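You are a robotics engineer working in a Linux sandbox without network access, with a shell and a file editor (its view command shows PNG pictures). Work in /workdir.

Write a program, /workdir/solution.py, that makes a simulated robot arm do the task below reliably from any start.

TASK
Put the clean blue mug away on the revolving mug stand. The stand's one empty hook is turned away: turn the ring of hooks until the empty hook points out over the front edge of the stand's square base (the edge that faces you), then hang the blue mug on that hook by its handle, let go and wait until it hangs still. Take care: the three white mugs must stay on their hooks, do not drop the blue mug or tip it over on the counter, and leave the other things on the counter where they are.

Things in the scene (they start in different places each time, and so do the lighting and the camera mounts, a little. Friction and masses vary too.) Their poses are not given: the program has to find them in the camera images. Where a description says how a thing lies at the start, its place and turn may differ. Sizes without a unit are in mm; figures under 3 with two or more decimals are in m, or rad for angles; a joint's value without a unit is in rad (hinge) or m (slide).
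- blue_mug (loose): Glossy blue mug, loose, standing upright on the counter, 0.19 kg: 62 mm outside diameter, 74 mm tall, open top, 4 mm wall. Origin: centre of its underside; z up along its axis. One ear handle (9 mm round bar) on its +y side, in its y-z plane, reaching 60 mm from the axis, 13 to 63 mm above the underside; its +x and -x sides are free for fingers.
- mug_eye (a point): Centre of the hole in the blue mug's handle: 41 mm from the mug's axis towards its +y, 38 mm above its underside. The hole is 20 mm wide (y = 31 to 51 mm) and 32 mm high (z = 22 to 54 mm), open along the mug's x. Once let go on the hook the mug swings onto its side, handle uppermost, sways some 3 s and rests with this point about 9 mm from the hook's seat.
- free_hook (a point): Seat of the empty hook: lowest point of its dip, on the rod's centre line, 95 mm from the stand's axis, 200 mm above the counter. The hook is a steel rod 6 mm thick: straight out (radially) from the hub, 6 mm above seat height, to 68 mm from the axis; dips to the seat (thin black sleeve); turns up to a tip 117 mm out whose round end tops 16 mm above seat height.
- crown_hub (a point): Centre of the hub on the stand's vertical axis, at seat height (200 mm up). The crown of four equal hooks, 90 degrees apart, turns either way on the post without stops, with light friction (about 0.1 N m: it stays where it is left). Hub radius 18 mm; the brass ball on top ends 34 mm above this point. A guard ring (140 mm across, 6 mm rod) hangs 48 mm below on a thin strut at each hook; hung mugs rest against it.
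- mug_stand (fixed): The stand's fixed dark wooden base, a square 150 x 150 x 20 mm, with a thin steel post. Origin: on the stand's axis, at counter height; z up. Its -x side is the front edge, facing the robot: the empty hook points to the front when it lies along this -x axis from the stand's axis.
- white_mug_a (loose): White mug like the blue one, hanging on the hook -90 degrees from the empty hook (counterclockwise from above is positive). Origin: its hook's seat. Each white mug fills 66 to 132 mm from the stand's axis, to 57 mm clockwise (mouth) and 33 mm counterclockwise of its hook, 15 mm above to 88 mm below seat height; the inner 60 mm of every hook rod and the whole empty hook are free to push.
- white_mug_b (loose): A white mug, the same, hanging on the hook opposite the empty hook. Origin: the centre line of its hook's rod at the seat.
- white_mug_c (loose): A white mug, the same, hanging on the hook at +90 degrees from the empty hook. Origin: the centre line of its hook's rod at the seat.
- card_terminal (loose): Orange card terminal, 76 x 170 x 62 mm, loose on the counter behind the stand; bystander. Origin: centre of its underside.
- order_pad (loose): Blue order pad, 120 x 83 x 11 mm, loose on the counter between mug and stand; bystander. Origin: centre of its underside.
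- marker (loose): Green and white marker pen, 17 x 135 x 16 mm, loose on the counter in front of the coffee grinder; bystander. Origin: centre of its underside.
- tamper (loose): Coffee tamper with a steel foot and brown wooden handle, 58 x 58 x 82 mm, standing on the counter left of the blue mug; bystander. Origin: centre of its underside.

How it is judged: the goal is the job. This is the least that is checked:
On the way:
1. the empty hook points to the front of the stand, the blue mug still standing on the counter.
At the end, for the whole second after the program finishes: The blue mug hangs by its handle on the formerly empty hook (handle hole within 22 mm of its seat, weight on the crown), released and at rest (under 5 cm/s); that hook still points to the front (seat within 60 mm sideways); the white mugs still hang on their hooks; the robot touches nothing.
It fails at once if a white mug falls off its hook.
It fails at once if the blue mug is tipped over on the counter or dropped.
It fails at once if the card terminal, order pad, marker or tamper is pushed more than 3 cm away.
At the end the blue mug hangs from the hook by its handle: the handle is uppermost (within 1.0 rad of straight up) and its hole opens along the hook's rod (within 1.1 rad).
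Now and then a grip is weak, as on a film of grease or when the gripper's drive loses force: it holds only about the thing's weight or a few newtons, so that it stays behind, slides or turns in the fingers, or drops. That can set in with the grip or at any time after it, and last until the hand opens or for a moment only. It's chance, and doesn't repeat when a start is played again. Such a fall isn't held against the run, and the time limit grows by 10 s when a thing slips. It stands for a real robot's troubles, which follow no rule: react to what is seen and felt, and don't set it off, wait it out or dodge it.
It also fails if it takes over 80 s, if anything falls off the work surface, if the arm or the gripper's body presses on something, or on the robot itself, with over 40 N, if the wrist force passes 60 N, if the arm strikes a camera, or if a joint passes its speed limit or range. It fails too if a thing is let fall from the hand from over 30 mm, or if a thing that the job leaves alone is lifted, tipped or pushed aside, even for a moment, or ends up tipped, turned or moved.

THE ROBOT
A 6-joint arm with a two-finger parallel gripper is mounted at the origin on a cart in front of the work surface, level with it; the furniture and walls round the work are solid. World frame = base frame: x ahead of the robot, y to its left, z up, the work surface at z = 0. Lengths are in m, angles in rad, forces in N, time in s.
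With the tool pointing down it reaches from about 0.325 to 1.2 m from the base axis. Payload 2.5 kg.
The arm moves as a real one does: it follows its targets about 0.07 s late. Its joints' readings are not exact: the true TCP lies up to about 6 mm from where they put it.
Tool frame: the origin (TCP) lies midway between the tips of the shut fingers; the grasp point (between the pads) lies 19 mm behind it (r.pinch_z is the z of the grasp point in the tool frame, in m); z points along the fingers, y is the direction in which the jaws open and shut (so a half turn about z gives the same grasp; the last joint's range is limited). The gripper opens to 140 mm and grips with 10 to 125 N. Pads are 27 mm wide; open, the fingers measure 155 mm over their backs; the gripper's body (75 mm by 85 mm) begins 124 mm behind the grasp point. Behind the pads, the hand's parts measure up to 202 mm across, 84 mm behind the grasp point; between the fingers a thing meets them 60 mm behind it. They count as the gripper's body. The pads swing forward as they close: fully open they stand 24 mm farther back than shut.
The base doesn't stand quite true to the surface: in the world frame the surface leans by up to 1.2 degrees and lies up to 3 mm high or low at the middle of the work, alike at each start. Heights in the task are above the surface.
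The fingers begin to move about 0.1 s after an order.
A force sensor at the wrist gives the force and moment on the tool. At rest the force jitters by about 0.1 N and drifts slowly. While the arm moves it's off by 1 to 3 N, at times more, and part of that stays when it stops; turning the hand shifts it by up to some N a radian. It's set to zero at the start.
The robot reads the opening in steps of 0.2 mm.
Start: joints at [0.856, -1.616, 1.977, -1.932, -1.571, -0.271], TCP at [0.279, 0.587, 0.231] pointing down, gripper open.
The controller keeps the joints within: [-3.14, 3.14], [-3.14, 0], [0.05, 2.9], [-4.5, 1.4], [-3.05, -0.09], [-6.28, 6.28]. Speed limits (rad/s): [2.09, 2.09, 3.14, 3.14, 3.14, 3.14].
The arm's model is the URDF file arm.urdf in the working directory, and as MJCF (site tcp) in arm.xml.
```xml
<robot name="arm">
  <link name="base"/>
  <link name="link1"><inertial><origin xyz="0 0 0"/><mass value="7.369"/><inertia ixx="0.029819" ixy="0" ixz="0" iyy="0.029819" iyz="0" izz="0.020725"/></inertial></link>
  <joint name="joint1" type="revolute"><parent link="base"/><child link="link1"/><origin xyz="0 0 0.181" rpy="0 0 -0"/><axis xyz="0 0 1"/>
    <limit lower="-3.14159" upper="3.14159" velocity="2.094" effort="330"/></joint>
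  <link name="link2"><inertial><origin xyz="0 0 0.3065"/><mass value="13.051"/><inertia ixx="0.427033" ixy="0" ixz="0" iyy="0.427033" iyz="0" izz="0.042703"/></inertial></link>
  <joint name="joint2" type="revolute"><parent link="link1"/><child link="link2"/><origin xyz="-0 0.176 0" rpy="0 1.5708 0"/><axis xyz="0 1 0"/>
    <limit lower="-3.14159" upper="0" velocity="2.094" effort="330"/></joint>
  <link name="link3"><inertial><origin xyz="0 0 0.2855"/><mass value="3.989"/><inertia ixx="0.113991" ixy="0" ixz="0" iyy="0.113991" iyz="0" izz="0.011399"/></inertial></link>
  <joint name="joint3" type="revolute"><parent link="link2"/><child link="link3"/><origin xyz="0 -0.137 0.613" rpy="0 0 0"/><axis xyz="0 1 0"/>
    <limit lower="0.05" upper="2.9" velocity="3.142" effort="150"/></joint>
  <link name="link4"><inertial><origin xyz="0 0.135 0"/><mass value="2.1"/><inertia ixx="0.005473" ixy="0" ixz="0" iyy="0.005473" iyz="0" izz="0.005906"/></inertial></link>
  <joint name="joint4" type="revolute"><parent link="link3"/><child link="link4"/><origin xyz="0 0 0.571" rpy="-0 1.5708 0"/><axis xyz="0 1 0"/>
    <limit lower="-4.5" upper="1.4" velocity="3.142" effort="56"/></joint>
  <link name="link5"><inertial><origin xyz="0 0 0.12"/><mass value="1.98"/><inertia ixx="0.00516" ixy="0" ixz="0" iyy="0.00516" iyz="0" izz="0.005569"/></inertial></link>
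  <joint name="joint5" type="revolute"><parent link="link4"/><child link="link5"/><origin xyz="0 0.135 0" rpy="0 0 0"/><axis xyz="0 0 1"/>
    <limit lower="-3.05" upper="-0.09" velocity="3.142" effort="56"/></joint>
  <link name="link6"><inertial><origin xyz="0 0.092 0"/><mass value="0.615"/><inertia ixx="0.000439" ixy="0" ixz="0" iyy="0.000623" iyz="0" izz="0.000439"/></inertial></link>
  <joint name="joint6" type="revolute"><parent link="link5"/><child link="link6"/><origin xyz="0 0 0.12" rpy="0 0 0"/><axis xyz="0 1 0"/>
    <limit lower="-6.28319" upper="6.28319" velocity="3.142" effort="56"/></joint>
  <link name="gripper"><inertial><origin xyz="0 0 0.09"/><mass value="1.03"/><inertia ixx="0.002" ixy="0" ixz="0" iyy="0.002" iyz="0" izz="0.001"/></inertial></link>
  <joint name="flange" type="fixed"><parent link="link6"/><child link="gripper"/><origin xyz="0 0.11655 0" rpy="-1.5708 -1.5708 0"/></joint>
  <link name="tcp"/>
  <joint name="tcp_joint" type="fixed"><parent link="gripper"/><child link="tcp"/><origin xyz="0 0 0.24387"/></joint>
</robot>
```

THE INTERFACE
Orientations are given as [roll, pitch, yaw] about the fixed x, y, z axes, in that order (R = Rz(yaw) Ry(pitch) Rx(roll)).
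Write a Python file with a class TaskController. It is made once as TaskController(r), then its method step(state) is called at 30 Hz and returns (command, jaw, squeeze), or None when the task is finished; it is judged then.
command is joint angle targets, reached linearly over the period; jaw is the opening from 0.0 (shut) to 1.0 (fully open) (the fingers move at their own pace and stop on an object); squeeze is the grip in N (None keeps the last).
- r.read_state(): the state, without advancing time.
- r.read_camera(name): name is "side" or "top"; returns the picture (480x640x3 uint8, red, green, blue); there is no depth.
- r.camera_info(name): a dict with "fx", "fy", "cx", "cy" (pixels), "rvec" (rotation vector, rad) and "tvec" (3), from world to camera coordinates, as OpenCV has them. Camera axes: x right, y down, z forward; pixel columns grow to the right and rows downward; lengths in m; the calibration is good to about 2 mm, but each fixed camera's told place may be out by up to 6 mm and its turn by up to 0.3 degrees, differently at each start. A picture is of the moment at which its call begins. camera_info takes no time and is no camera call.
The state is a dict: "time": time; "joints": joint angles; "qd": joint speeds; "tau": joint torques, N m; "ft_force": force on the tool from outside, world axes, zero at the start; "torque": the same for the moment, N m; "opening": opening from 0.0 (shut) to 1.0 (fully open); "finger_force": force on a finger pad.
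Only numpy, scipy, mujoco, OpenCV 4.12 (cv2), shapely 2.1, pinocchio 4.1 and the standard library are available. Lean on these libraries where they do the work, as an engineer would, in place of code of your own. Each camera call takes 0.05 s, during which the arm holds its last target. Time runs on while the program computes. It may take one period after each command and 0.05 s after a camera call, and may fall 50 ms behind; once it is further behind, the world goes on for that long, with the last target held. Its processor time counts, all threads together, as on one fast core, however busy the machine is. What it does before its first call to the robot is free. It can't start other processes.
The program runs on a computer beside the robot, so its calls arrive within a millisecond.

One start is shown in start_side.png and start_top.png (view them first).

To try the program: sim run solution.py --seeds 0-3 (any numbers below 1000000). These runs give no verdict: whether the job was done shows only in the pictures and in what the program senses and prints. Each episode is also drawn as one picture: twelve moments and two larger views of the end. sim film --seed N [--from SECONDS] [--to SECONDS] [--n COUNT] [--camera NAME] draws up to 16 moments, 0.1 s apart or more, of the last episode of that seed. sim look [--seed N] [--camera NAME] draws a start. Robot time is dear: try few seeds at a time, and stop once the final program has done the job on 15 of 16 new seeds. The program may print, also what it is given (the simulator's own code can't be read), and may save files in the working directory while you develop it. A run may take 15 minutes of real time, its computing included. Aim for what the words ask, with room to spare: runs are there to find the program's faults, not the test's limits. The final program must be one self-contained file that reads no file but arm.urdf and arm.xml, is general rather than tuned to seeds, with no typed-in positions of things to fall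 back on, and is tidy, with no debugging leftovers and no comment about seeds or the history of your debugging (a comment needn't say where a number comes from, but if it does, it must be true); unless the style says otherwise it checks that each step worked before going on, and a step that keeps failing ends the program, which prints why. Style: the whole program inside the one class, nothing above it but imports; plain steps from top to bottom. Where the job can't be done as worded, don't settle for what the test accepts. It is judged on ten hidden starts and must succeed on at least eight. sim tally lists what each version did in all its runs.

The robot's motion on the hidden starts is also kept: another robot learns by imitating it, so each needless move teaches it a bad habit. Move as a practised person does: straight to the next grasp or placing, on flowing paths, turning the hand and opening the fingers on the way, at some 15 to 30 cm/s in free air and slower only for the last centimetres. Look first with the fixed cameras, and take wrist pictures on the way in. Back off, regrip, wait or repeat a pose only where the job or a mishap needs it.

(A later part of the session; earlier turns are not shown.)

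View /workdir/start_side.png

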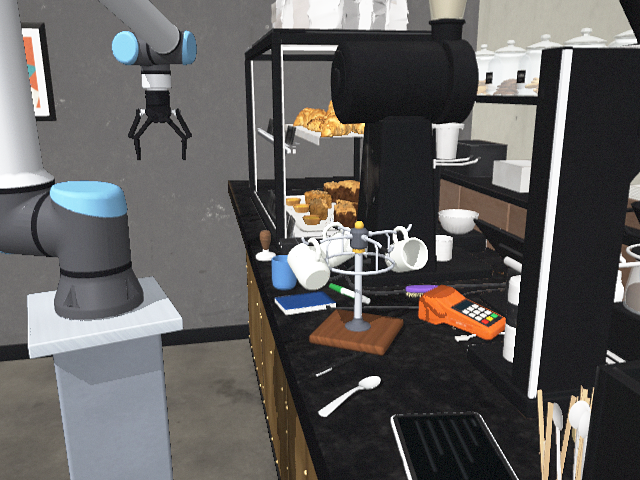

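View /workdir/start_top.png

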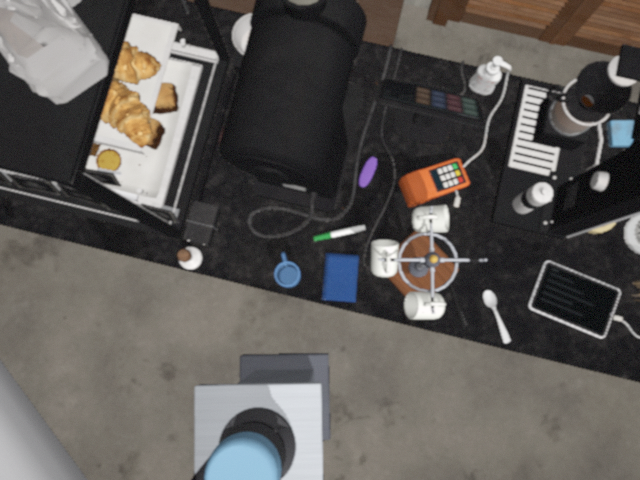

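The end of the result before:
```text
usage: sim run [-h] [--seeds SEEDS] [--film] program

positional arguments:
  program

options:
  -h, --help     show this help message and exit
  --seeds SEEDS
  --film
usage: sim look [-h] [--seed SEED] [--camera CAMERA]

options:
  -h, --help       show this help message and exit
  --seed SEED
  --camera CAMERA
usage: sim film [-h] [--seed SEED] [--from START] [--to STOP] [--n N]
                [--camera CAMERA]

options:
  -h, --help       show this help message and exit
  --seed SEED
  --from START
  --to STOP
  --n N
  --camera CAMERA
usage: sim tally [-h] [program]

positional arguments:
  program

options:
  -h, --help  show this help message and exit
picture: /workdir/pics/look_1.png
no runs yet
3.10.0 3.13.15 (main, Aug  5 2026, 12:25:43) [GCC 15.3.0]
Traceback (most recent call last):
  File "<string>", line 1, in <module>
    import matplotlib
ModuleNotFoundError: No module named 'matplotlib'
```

```bash
cd /workdir; mkdir -p data; cat > capture.py <<'E'
import numpy as np, cv2, pickle, os, glob
class TaskController:
    def __init__(s, r):
        s.r=r
    def step(s, st):
        r=s.r
        d={'st':st,'pinch':r.pinch_z}
        for c in ('top','side'):
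            d[c]=r.read_camera(c); d[c+'_info']=r.camera_info(c)
        d['top2']=r.read_camera('top');d['side2']=r.read_camera('side')
        n=len(glob.glob('/workdir/data/cap*.pkl'))
        pickle.dump(d,open('/workdir/data/cap%02d.pkl'%n,'wb'))
        print(n,d['top_info'],d['side_info'],st,r.pinch_z, [a for a in dir(r) if a[0]!='_'])
        return None
E
sim run capture.py --seeds 0-0; ls data pics
```

View /workdir/pics/look_1.png

```text
seed 0: ran (1.5 s)
  peaks (forces smoothed over 0.04 s; joint_speed as a share of its limit): {'wrist_N': 0.04, 'joint_speed': 0.0}
  printed:
    0 {'fx': 559.7439753666081, 'fy': 559.7439753666081, 'cx': 323.0987126967485, 'cy': 246.5220325287988, 'rvec': array([ 2.15417031, -2.14959315,  0.12863512]), 'tvec': array([-0.15108166,  0.5226558 ,  1.38769224])} {'fx': 562.228079877933, 'fy': 562.228079877933, 'cx': 318.41174713134467, 'cy': 239.7935844535566, 'rvec': array([ 1.76990304, -0.48127035,  0.32735027]), 'tvec': array([-0.51318381,  0.17143854,  1.27067134])} {'time': 0.0, 'joints': array([ 0.85599176, -1.61630421,  1.97741541, -1.93189684, -1.57080001,
           -0.27102131]), 'qd': array([ 0.00099462, -0.00078125, -0.00179704, -0.0014675 , -0.00117254,
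            0.00014996]), 'tau': array([-2.63979547e-01, -4.04468516e+01, -4.44802631e+01, -4.29793450e+00,
           -3.62153046e-02,  2.20168205e-02]), 'ft_force': array([0., 0., 0.]), 'torque': array([-5.26619889e-05, -7.40971008e-04,  4.48221069e-04]), 'finger_force': 0.0, 'opening': 1.000842857142857} -0.0188 ['PlanningError', 'camera_info', 'pinch_z', 'read_camera', 'read_state']
1 run
data:
cap00.pkl

pics:
look_1.png
```

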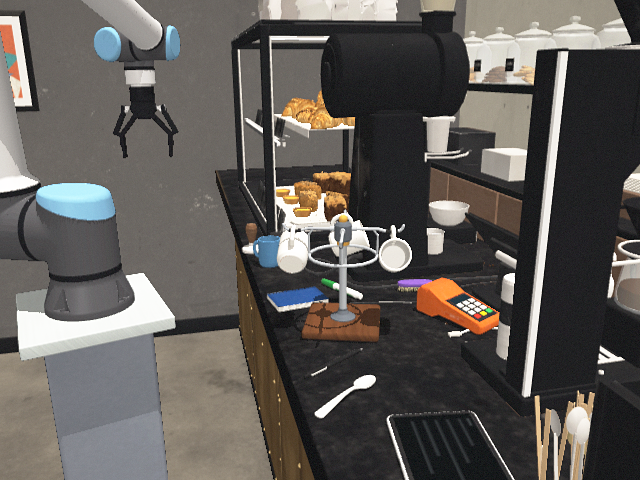

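```bash
cd /workdir; sed -i 's/print(n,.*/print(n)/' capture.py; for s in $(seq 1 15); do sim run capture.py --seeds $s-$s | tr '\n' ' ' | cut -c1-30; echo; done; ls data
cat > util.py <<'E'
import numpy as np, cv2, pickle
def load(n): return pickle.load(open('/workdir/data/cap%02d.pkl'%n,'rb'))
def proj(info,P):
    R=cv2.Rodrigues(np.array(info['rvec'],float))[0]
    c=np.asarray(P,float)@R.T+info['tvec']
    return np.stack([info['fx']*c[...,0]/c[...,2]+info['cx'],info['fy']*c[...,1]/c[...,2]+info['cy']],-1)
def campos(info):
    R=cv2.Rodrigues(np.array(info['rvec'],float))[0]
    return -R.T@info['tvec']
def save(p,im): cv2.imwrite(p,im[...,::-1])
def grid(L,n): 
    L=list(L)
    while len(L)%n: L.append(np.zeros_like(L[0]))
    return np.vstack([np.hstack(L[i:i+n]) for i in range(0,len(L),n)])
E
python3 -c "
from util import *
T=[];S=[]
for n in range(16):
    d=load(n);print(campos(d['top_info']),campos(d['side_info']))
    T.append(cv2.resize(d['top'][160:360,200:540],None,fx=1.5,fy=1.5,interpolation=cv2.INTER_CUBIC))
    S.append(cv2.resize(d['side'][190:390,200:540],None,fx=1.5,fy=1.5,interpolation=cv2.INTER_CUBIC))
save('pics/T.png',grid(T,4));save('pics/S.png',grid(S,4))
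"
```

View /workdir/pics/T.png

View /workdir/pics/S.png

```text
seed 1: ran (1.5 s)   peaks (f

seed 2: ran (1.5 s)   peaks (f

seed 3: ran (1.5 s)   peaks (f

seed 4: ran (1.5 s)   peaks (f

seed 5: ran (1.5 s)   peaks (f

seed 6: ran (1.5 s)   peaks (f

seed 7: ran (1.5 s)   peaks (f

seed 8: ran (1.5 s)   peaks (f

seed 9: ran (1.5 s)   peaks (f

seed 10: ran (1.5 s)   peaks (

seed 11: ran (1.5 s)   peaks (

seed 12: ran (1.5 s)   peaks (

seed 13: ran (1.5 s)   peaks (

seed 14: ran (1.5 s)   peaks (

seed 15: ran (1.5 s)   peaks (

cap00.pkl
cap01.pkl
cap02.pkl
cap03.pkl
cap04.pkl
cap05.pkl
cap06.pkl
cap07.pkl
cap08.pkl
cap09.pkl
cap10.pkl
cap11.pkl
cap12.pkl
cap13.pkl
cap14.pkl
cap15.pkl
[ 0.34258141 -0.16143785  1.44161725] [-0.11348696 -1.29545065  0.46506211]
[ 0.34233181 -0.17208408  1.4370305 ] [-0.09577267 -1.29068574  0.48821188]
[ 0.32876815 -0.17989103  1.4659022 ] [-0.0907218  -1.29568995  0.48322093]
[ 0.34398925 -0.18026699  1.46072842] [-0.11378769 -1.2981149   0.48002487]
[ 0.34450242 -0.17384393  1.43359844] [-0.10675212 -1.2894212   0.48884891]
[ 0.31909286 -0.17395363  1.46375221] [-0.08489771 -1.30074084  0.47393092]
[ 0.32687738 -0.19268495  1.46442285] [-0.11050135 -1.30074773  0.48921438]
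[ 0.34363334 -0.16312679  1.43383166] [-0.11172052 -1.31440931  0.45912358]
[ 0.31791833 -0.16742101  1.45567842] [-0.08489153 -1.28751571  0.48197518]
[ 0.31667845 -0.17871649  1.46096531] [-0.09467321 -1.31525182  0.47168306]
[ 0.33172575 -0.17771304  1.46740308] [-0.09887864 -1.27519883  0.46502536]
[ 0.31984749 -0.17515093  1.43505931] [-0.10819388 -1.29819015  0.47005168]
[ 0.32369919 -0.18172322  1.46659619] [-0.09047329 -1.30719937  0.48460534]
[ 0.34273671 -0.1877909   1.44344506] [-0.08637122 -1.31325724  0.46914409]
[ 0.31867563 -0.17790253  1.4350905 ] [-0.08061866 -1.2813111   0.4692723 ]
[ 0.32243332 -0.1892532   1.43416699] [-0.08085394 -1.31242187  0.48239838]
```

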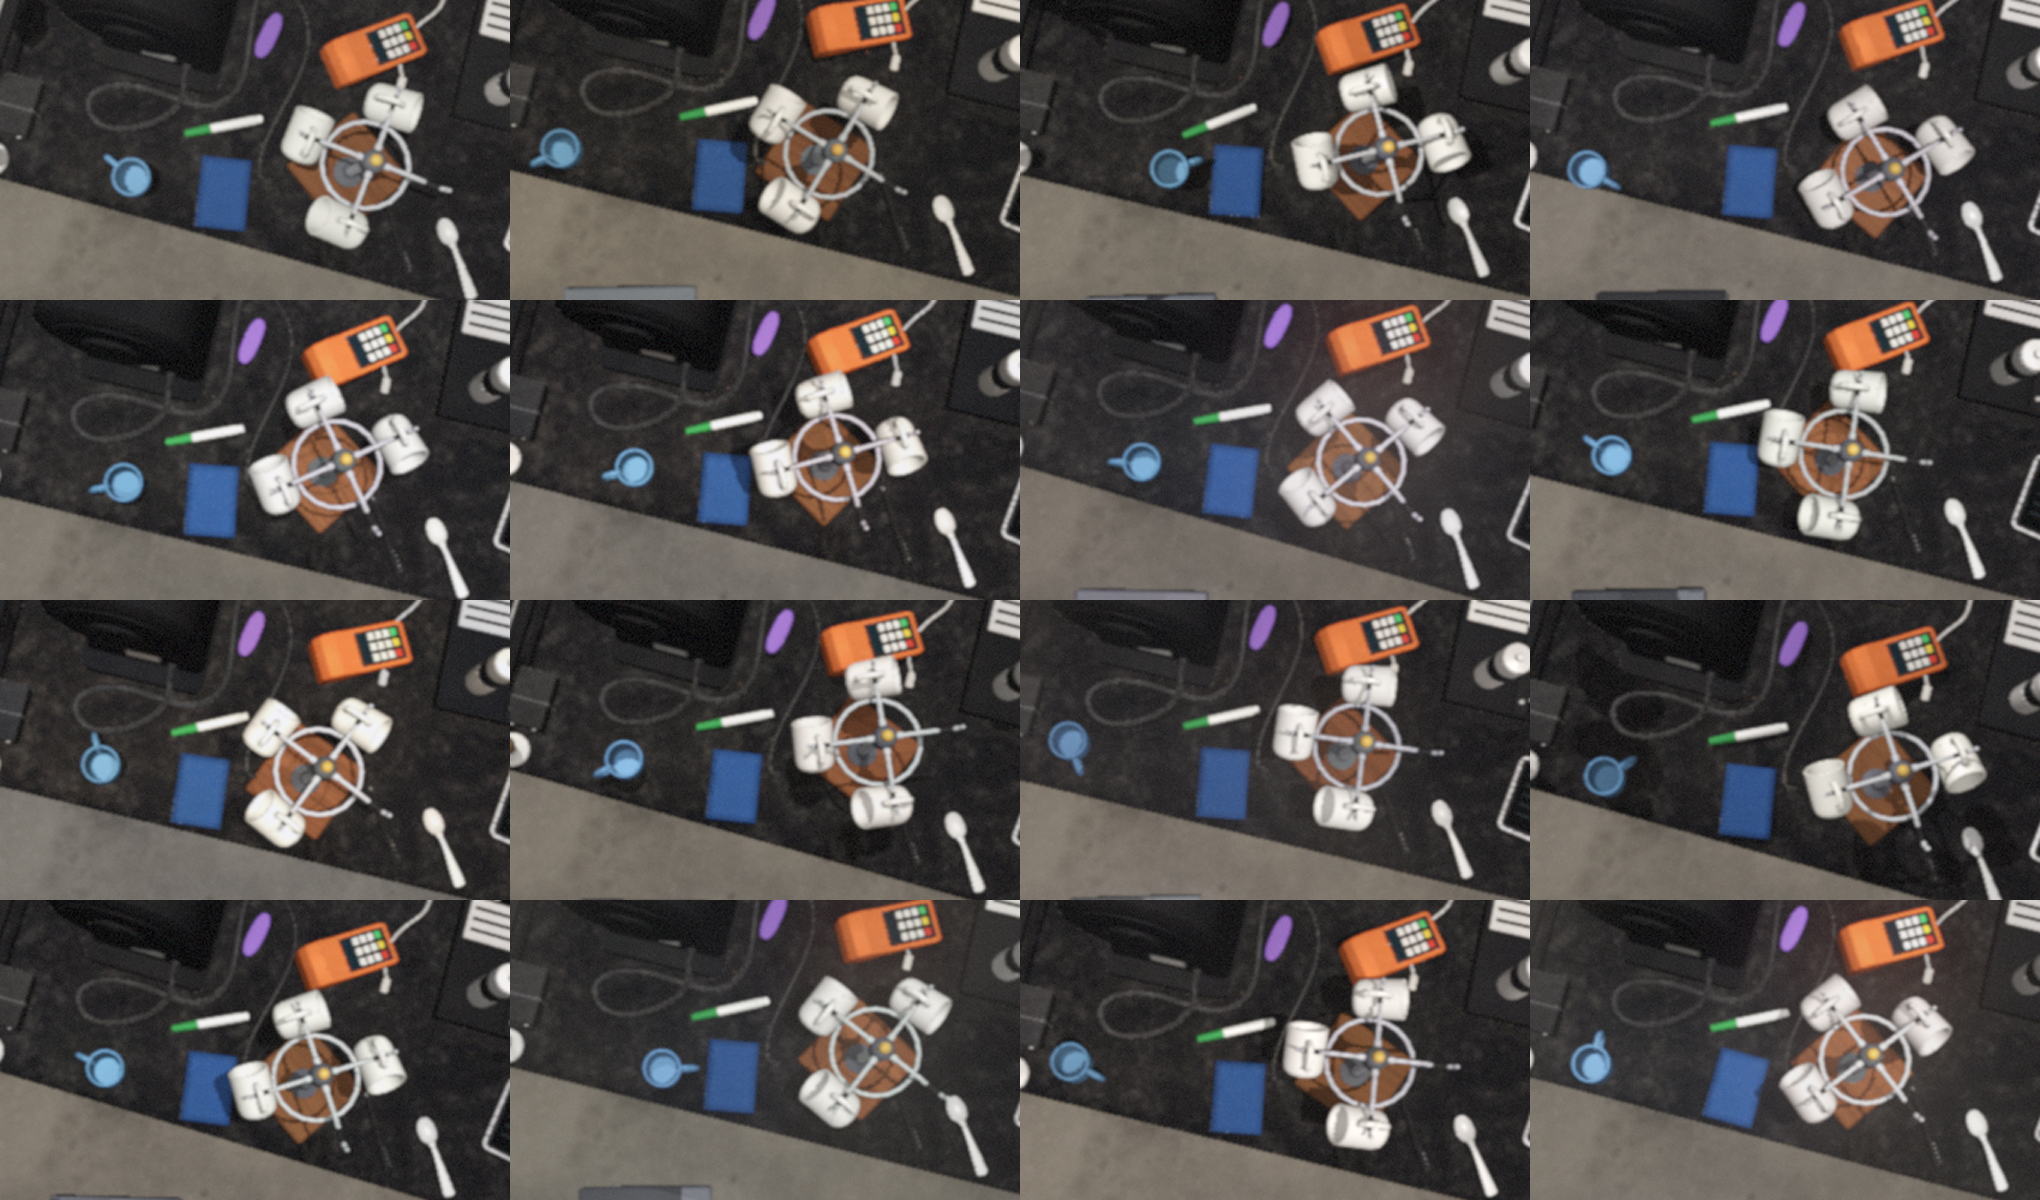

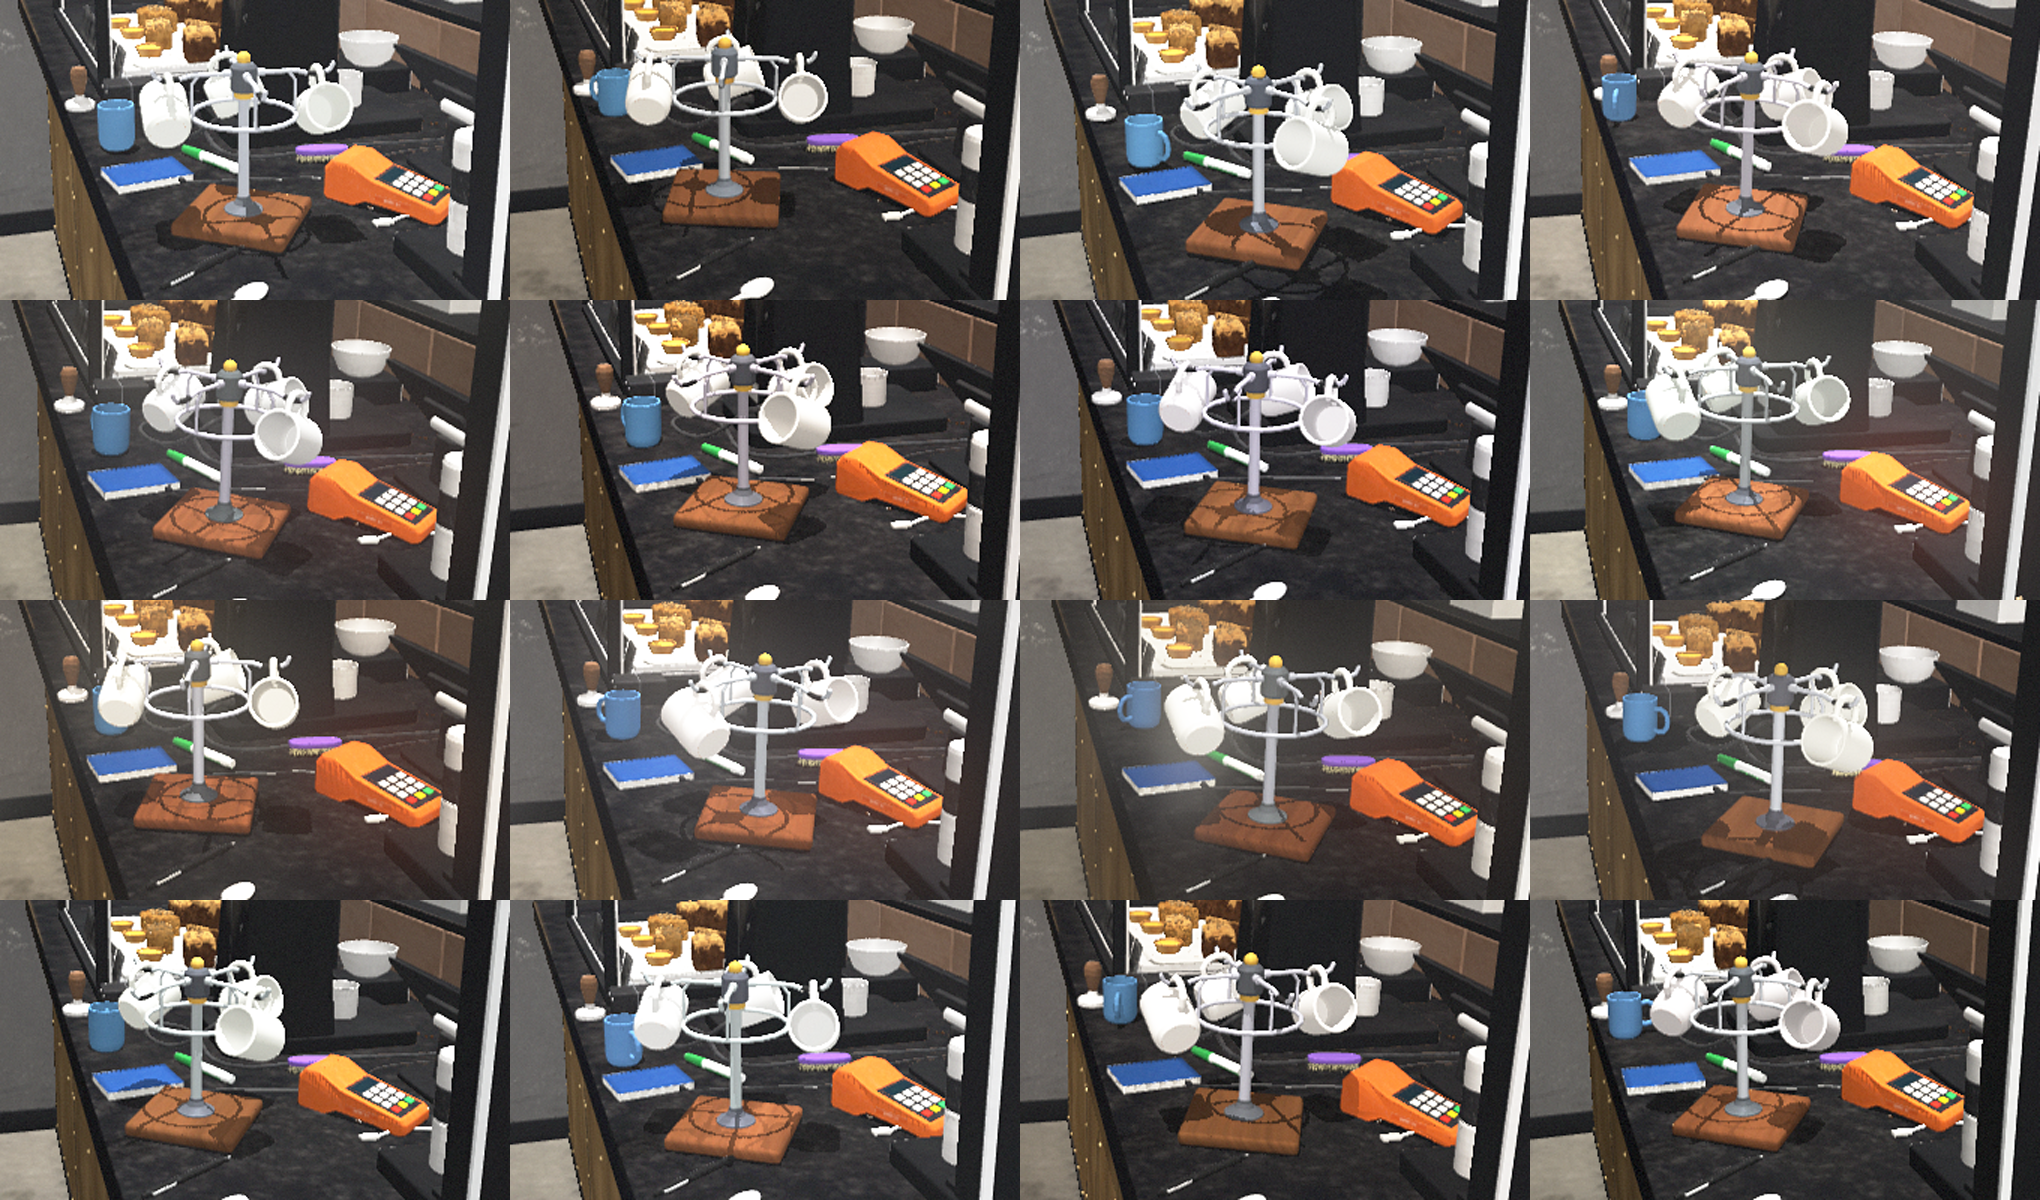

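```bash
cd /workdir; python3 -c "
from util import *
d=load(1)
def rect(d,z,x0,x1,y0,y1,s):
    X,Y=np.meshgrid(np.arange(x1,x0,-s),np.arange(y1,y0,-s),indexing='ij')
    uv=proj(d['top_info'],np.stack([X,Y,X*0+z],-1)).astype('f4')
    return cv2.remap(d['top'],uv[...,0],uv[...,1],cv2.INTER_CUBIC)
im=rect(d,0,0.1,1.1,-0.9,0.6,0.001)
im=(255*(im/255.)**0.6).astype('u1')
for x in np.arange(.2,1.1,.1): cv2.line(im,(0,int((1.1-x)*1000)),(1500,int((1.1-x)*1000)),(0,255,0),1);cv2.putText(im,'%.1f'%x,(0,int((1.1-x)*1000)),0,.5,(255,255,0))
for y in np.arange(-.8,.6,.1): cv2.line(im,(int((.6-y)*1000),0),(int((.6-y)*1000),1000),(0,255,0),1);cv2.putText(im,'%.1f'%y,(int((.6-y)*1000),15),0,.5,(255,255,0))
save('pics/a.png',im)
L=[]
for n in (1,2):
  d=load(n)
  L+=[cv2.resize(d['side'][200:360,240:440],None,fx=5,fy=5,interpolation=cv2.INTER_NEAREST),cv2.resize(d['top'][190:350,320:520],None,fx=5,fy=5,interpolation=cv2.INTER_NEAREST)]
  print(np.std(d['top'].astype(float)-d['top2']),np.std(d['side'].astype(float)-d['side2']))
save('pics/b.png',grid(L,2))
"
```

View /workdir/pics/a.png

View /workdir/pics/b.png

```text
3.520328245594782 3.513063788880717
3.6063728074184844 3.162365673155959
```

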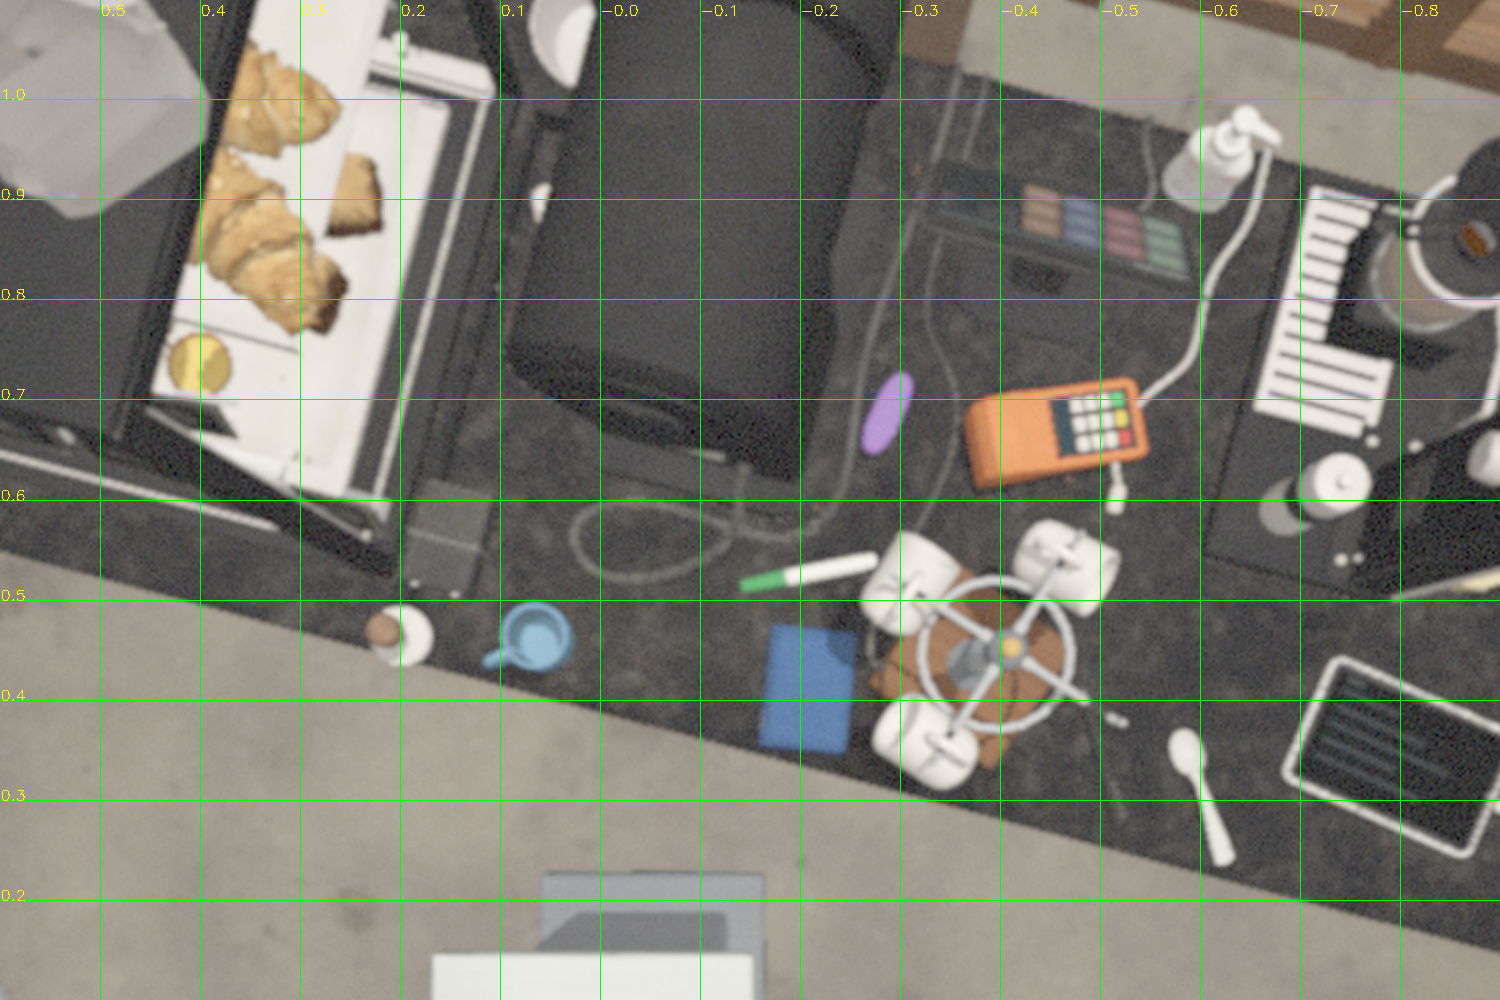

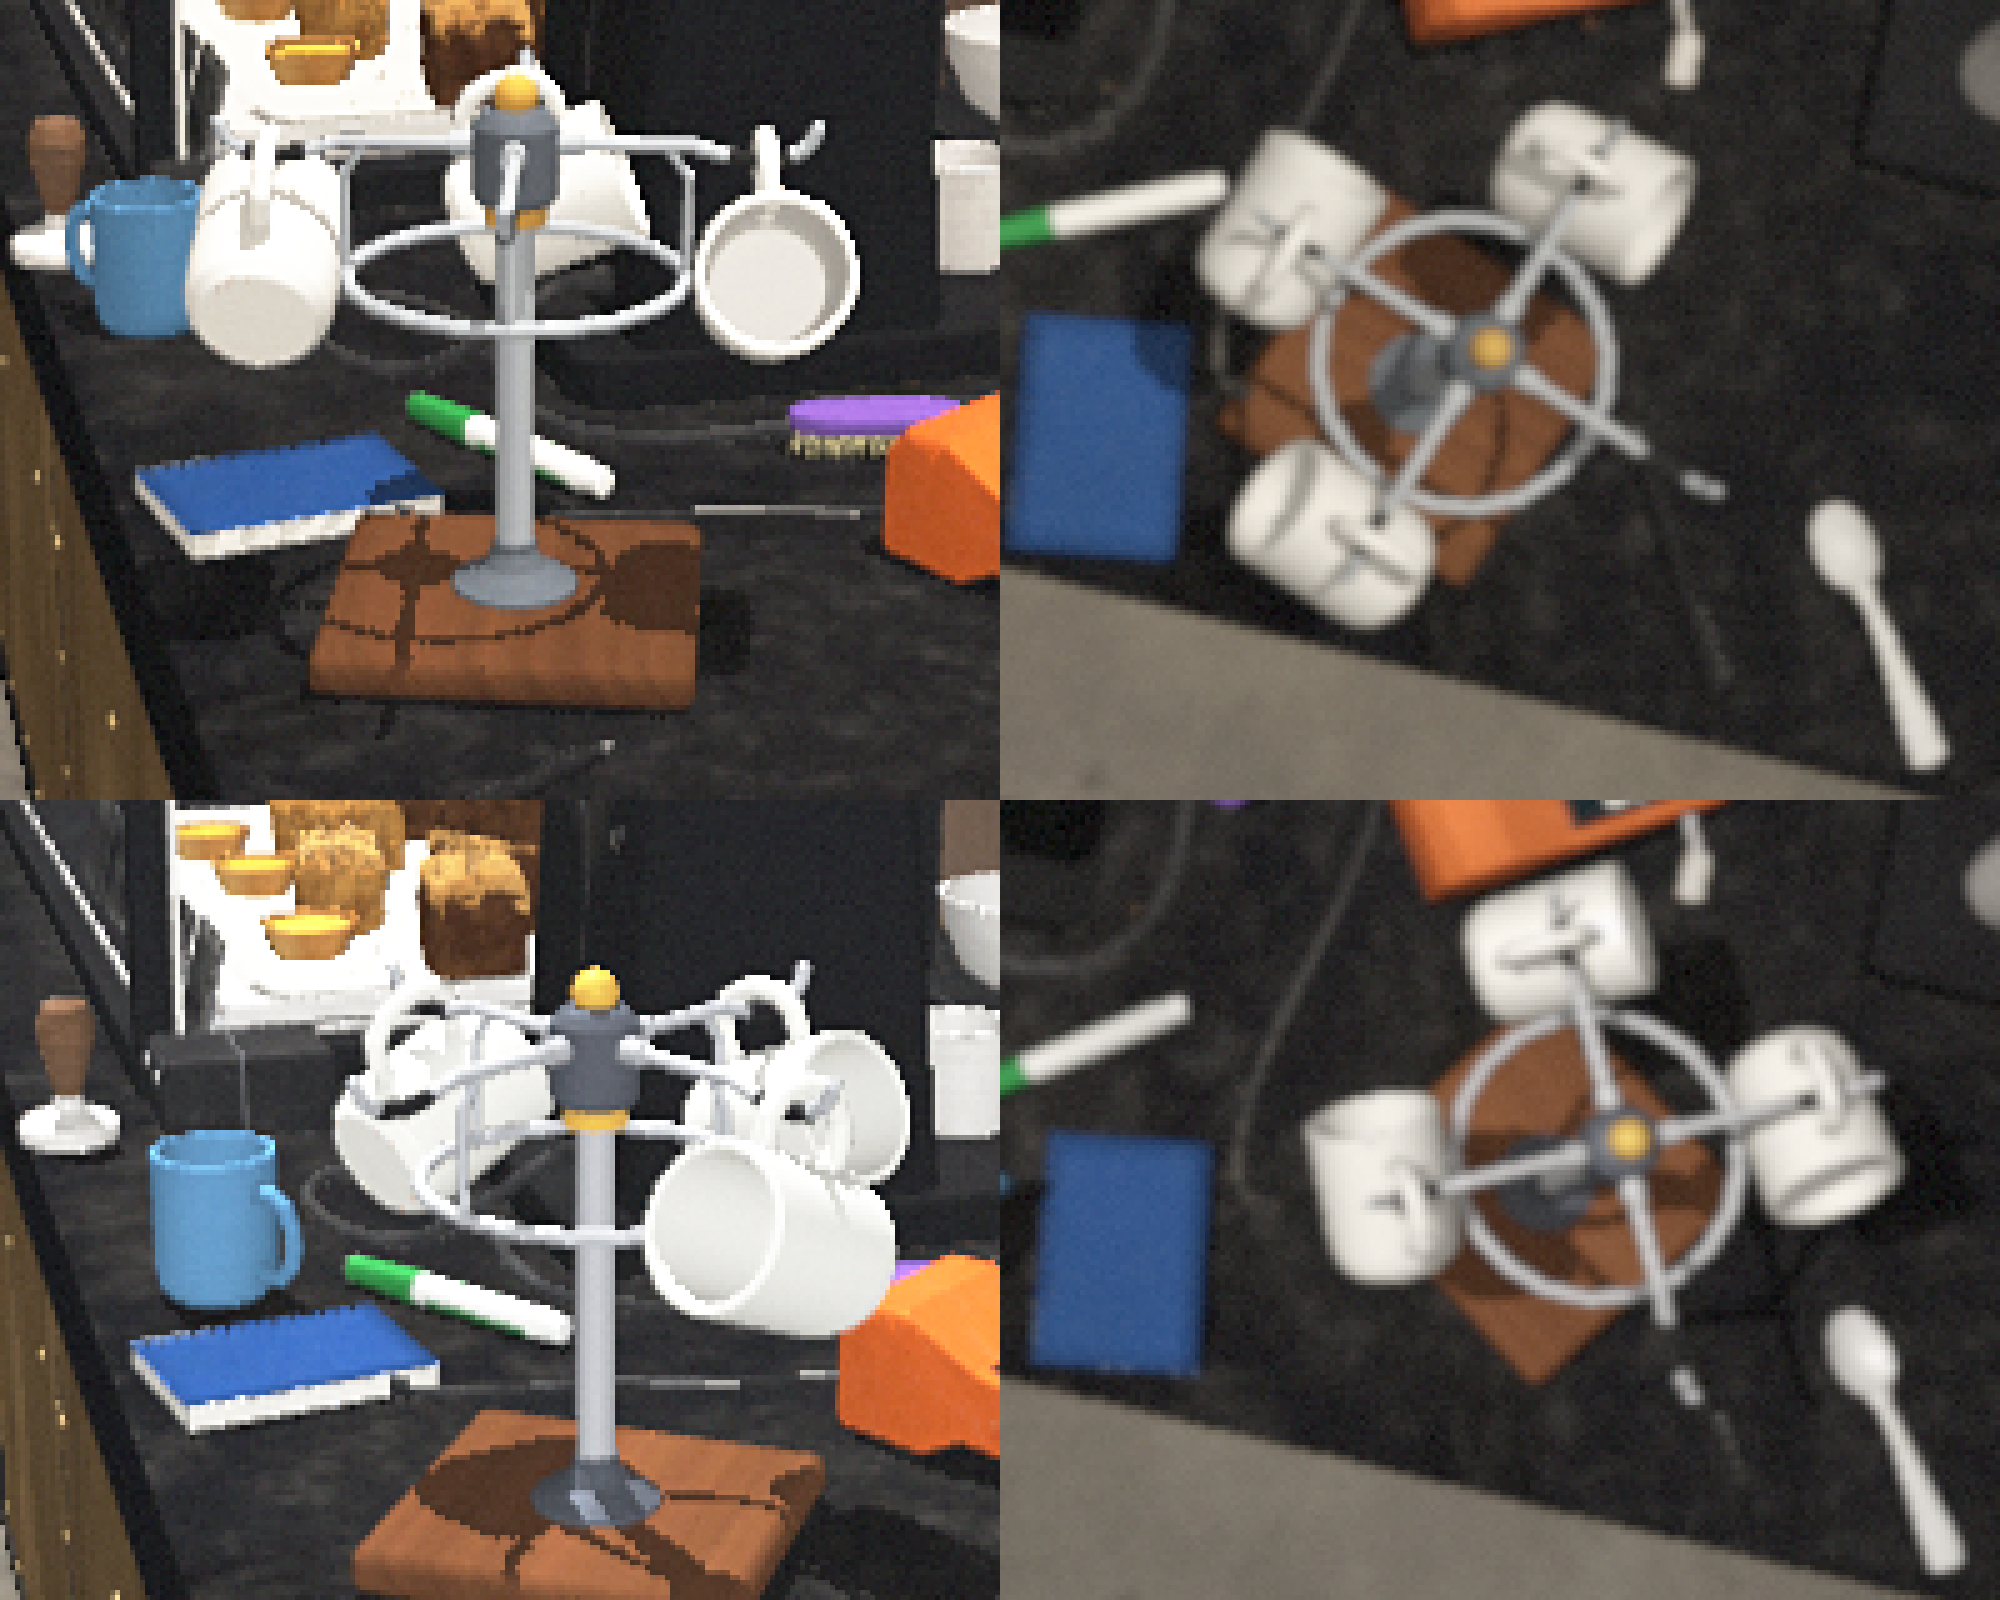

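```bash
cd /workdir; python3 -c "
from util import *
L=[];M=[]
for n in range(16):
  d=load(n)
  for c,box,A in (('top',(160,360,200,540),L),('side',(190,390,200,540),M)):
    im=d[c][box[0]:box[1],box[2]:box[3]].astype('f4')
    R,G,B=im[...,0],im[...,1],im[...,2]
    cy=np.clip(2*(G-R)-(B-G)*1.0,0,100)*2.5
    ye=np.clip(np.minimum(G-B,3*(G-B)-2*(R-G)),0,100)*2.5
    br=np.clip((R-G)/(R+G+20),0,.3)*850
    A.append(np.dstack([br,ye,cy]).astype('u1'))
save('pics/a.png',np.vstack([grid(L[:12],6),grid(M[:12],6)]))
L=[]
for n in range(16):
  d=load(n); im=d['top'].astype('f4');R,G,B=im[...,0],im[...,1],im[...,2]
  m=((G-B>45)&(R-G<60)&(R>G)).astype('u1');m[:220]=0;m[300:]=0;m[:,:380]=0;m[:,480:]=0
  v,u=np.argwhere(m).mean(0)
  i=d['top_info'];Rm=cv2.Rodrigues(i['rvec'])[0];ray=Rm.T@[(u-i['cx'])/i['fx'],(v-i['cy'])/i['fy'],1];o=campos(i);P=o+ray*(0.226-o[2])/ray[2]
  uv=proj(d['side_info'],P);print(P.round(3),uv.round(1),im[int(v),int(u)])
  a,b=uv.round().astype(int)
  L.append(cv2.resize(d['side'][b-15:b+45,a-20:a+20],None,fx=6,fy=6,interpolation=0))
save('pics/b.png',grid(L,8))
d=load(0)
save('pics/c.png',np.hstack([cv2.resize((255*(d[c][y:y+260,x:x+300]/255.)**.5).astype('u1'),None,fx=3,fy=3) for c,x,y in(('side',220,0),('top',130,0))]))
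"
```

View /workdir/pics/a.png

View /workdir/pics/b.png

View /workdir/pics/c.png

```text
[ 0.456 -0.429  0.226] [363.8 225. ] [232. 202. 119.]
[ 0.436 -0.373  0.226] [336.9 215.7] [212. 170.  92.]
[ 0.45  -0.435  0.226] [361.2 238.3] [244. 213. 121.]
[ 0.421 -0.428  0.226] [348.3 226.5] [218. 185. 105.]
[ 0.452 -0.404  0.226] [349.2 231.6] [241. 213. 121.]
[ 0.451 -0.388  0.226] [355.3 224.5] [241. 223. 124.]
[ 0.442 -0.419  0.226] [357.9 229.4] [229. 200. 121.]
[ 0.447 -0.383  0.226] [349.1 224.3] [237. 210. 119.]
[ 0.43  -0.38   0.226] [328.8 218.6] [235. 202. 110.]
[ 0.483 -0.434  0.226] [374.4 226.9] [231. 198. 109.]
[ 0.458 -0.422  0.226] [370.9 231.7] [231. 195. 109.]
[ 0.441 -0.434  0.226] [364.2 238.3] [219. 186. 102.]
[ 0.427 -0.376  0.226] [333.4 230.7] [239. 211. 125.]
[ 0.444 -0.433  0.226] [351.  233.6] [222. 193. 113.]
[ 0.453 -0.41   0.226] [352.8 226.2] [237. 201. 112.]
[ 0.448 -0.386  0.226] [340.2 229. ] [237. 214. 126.]
```

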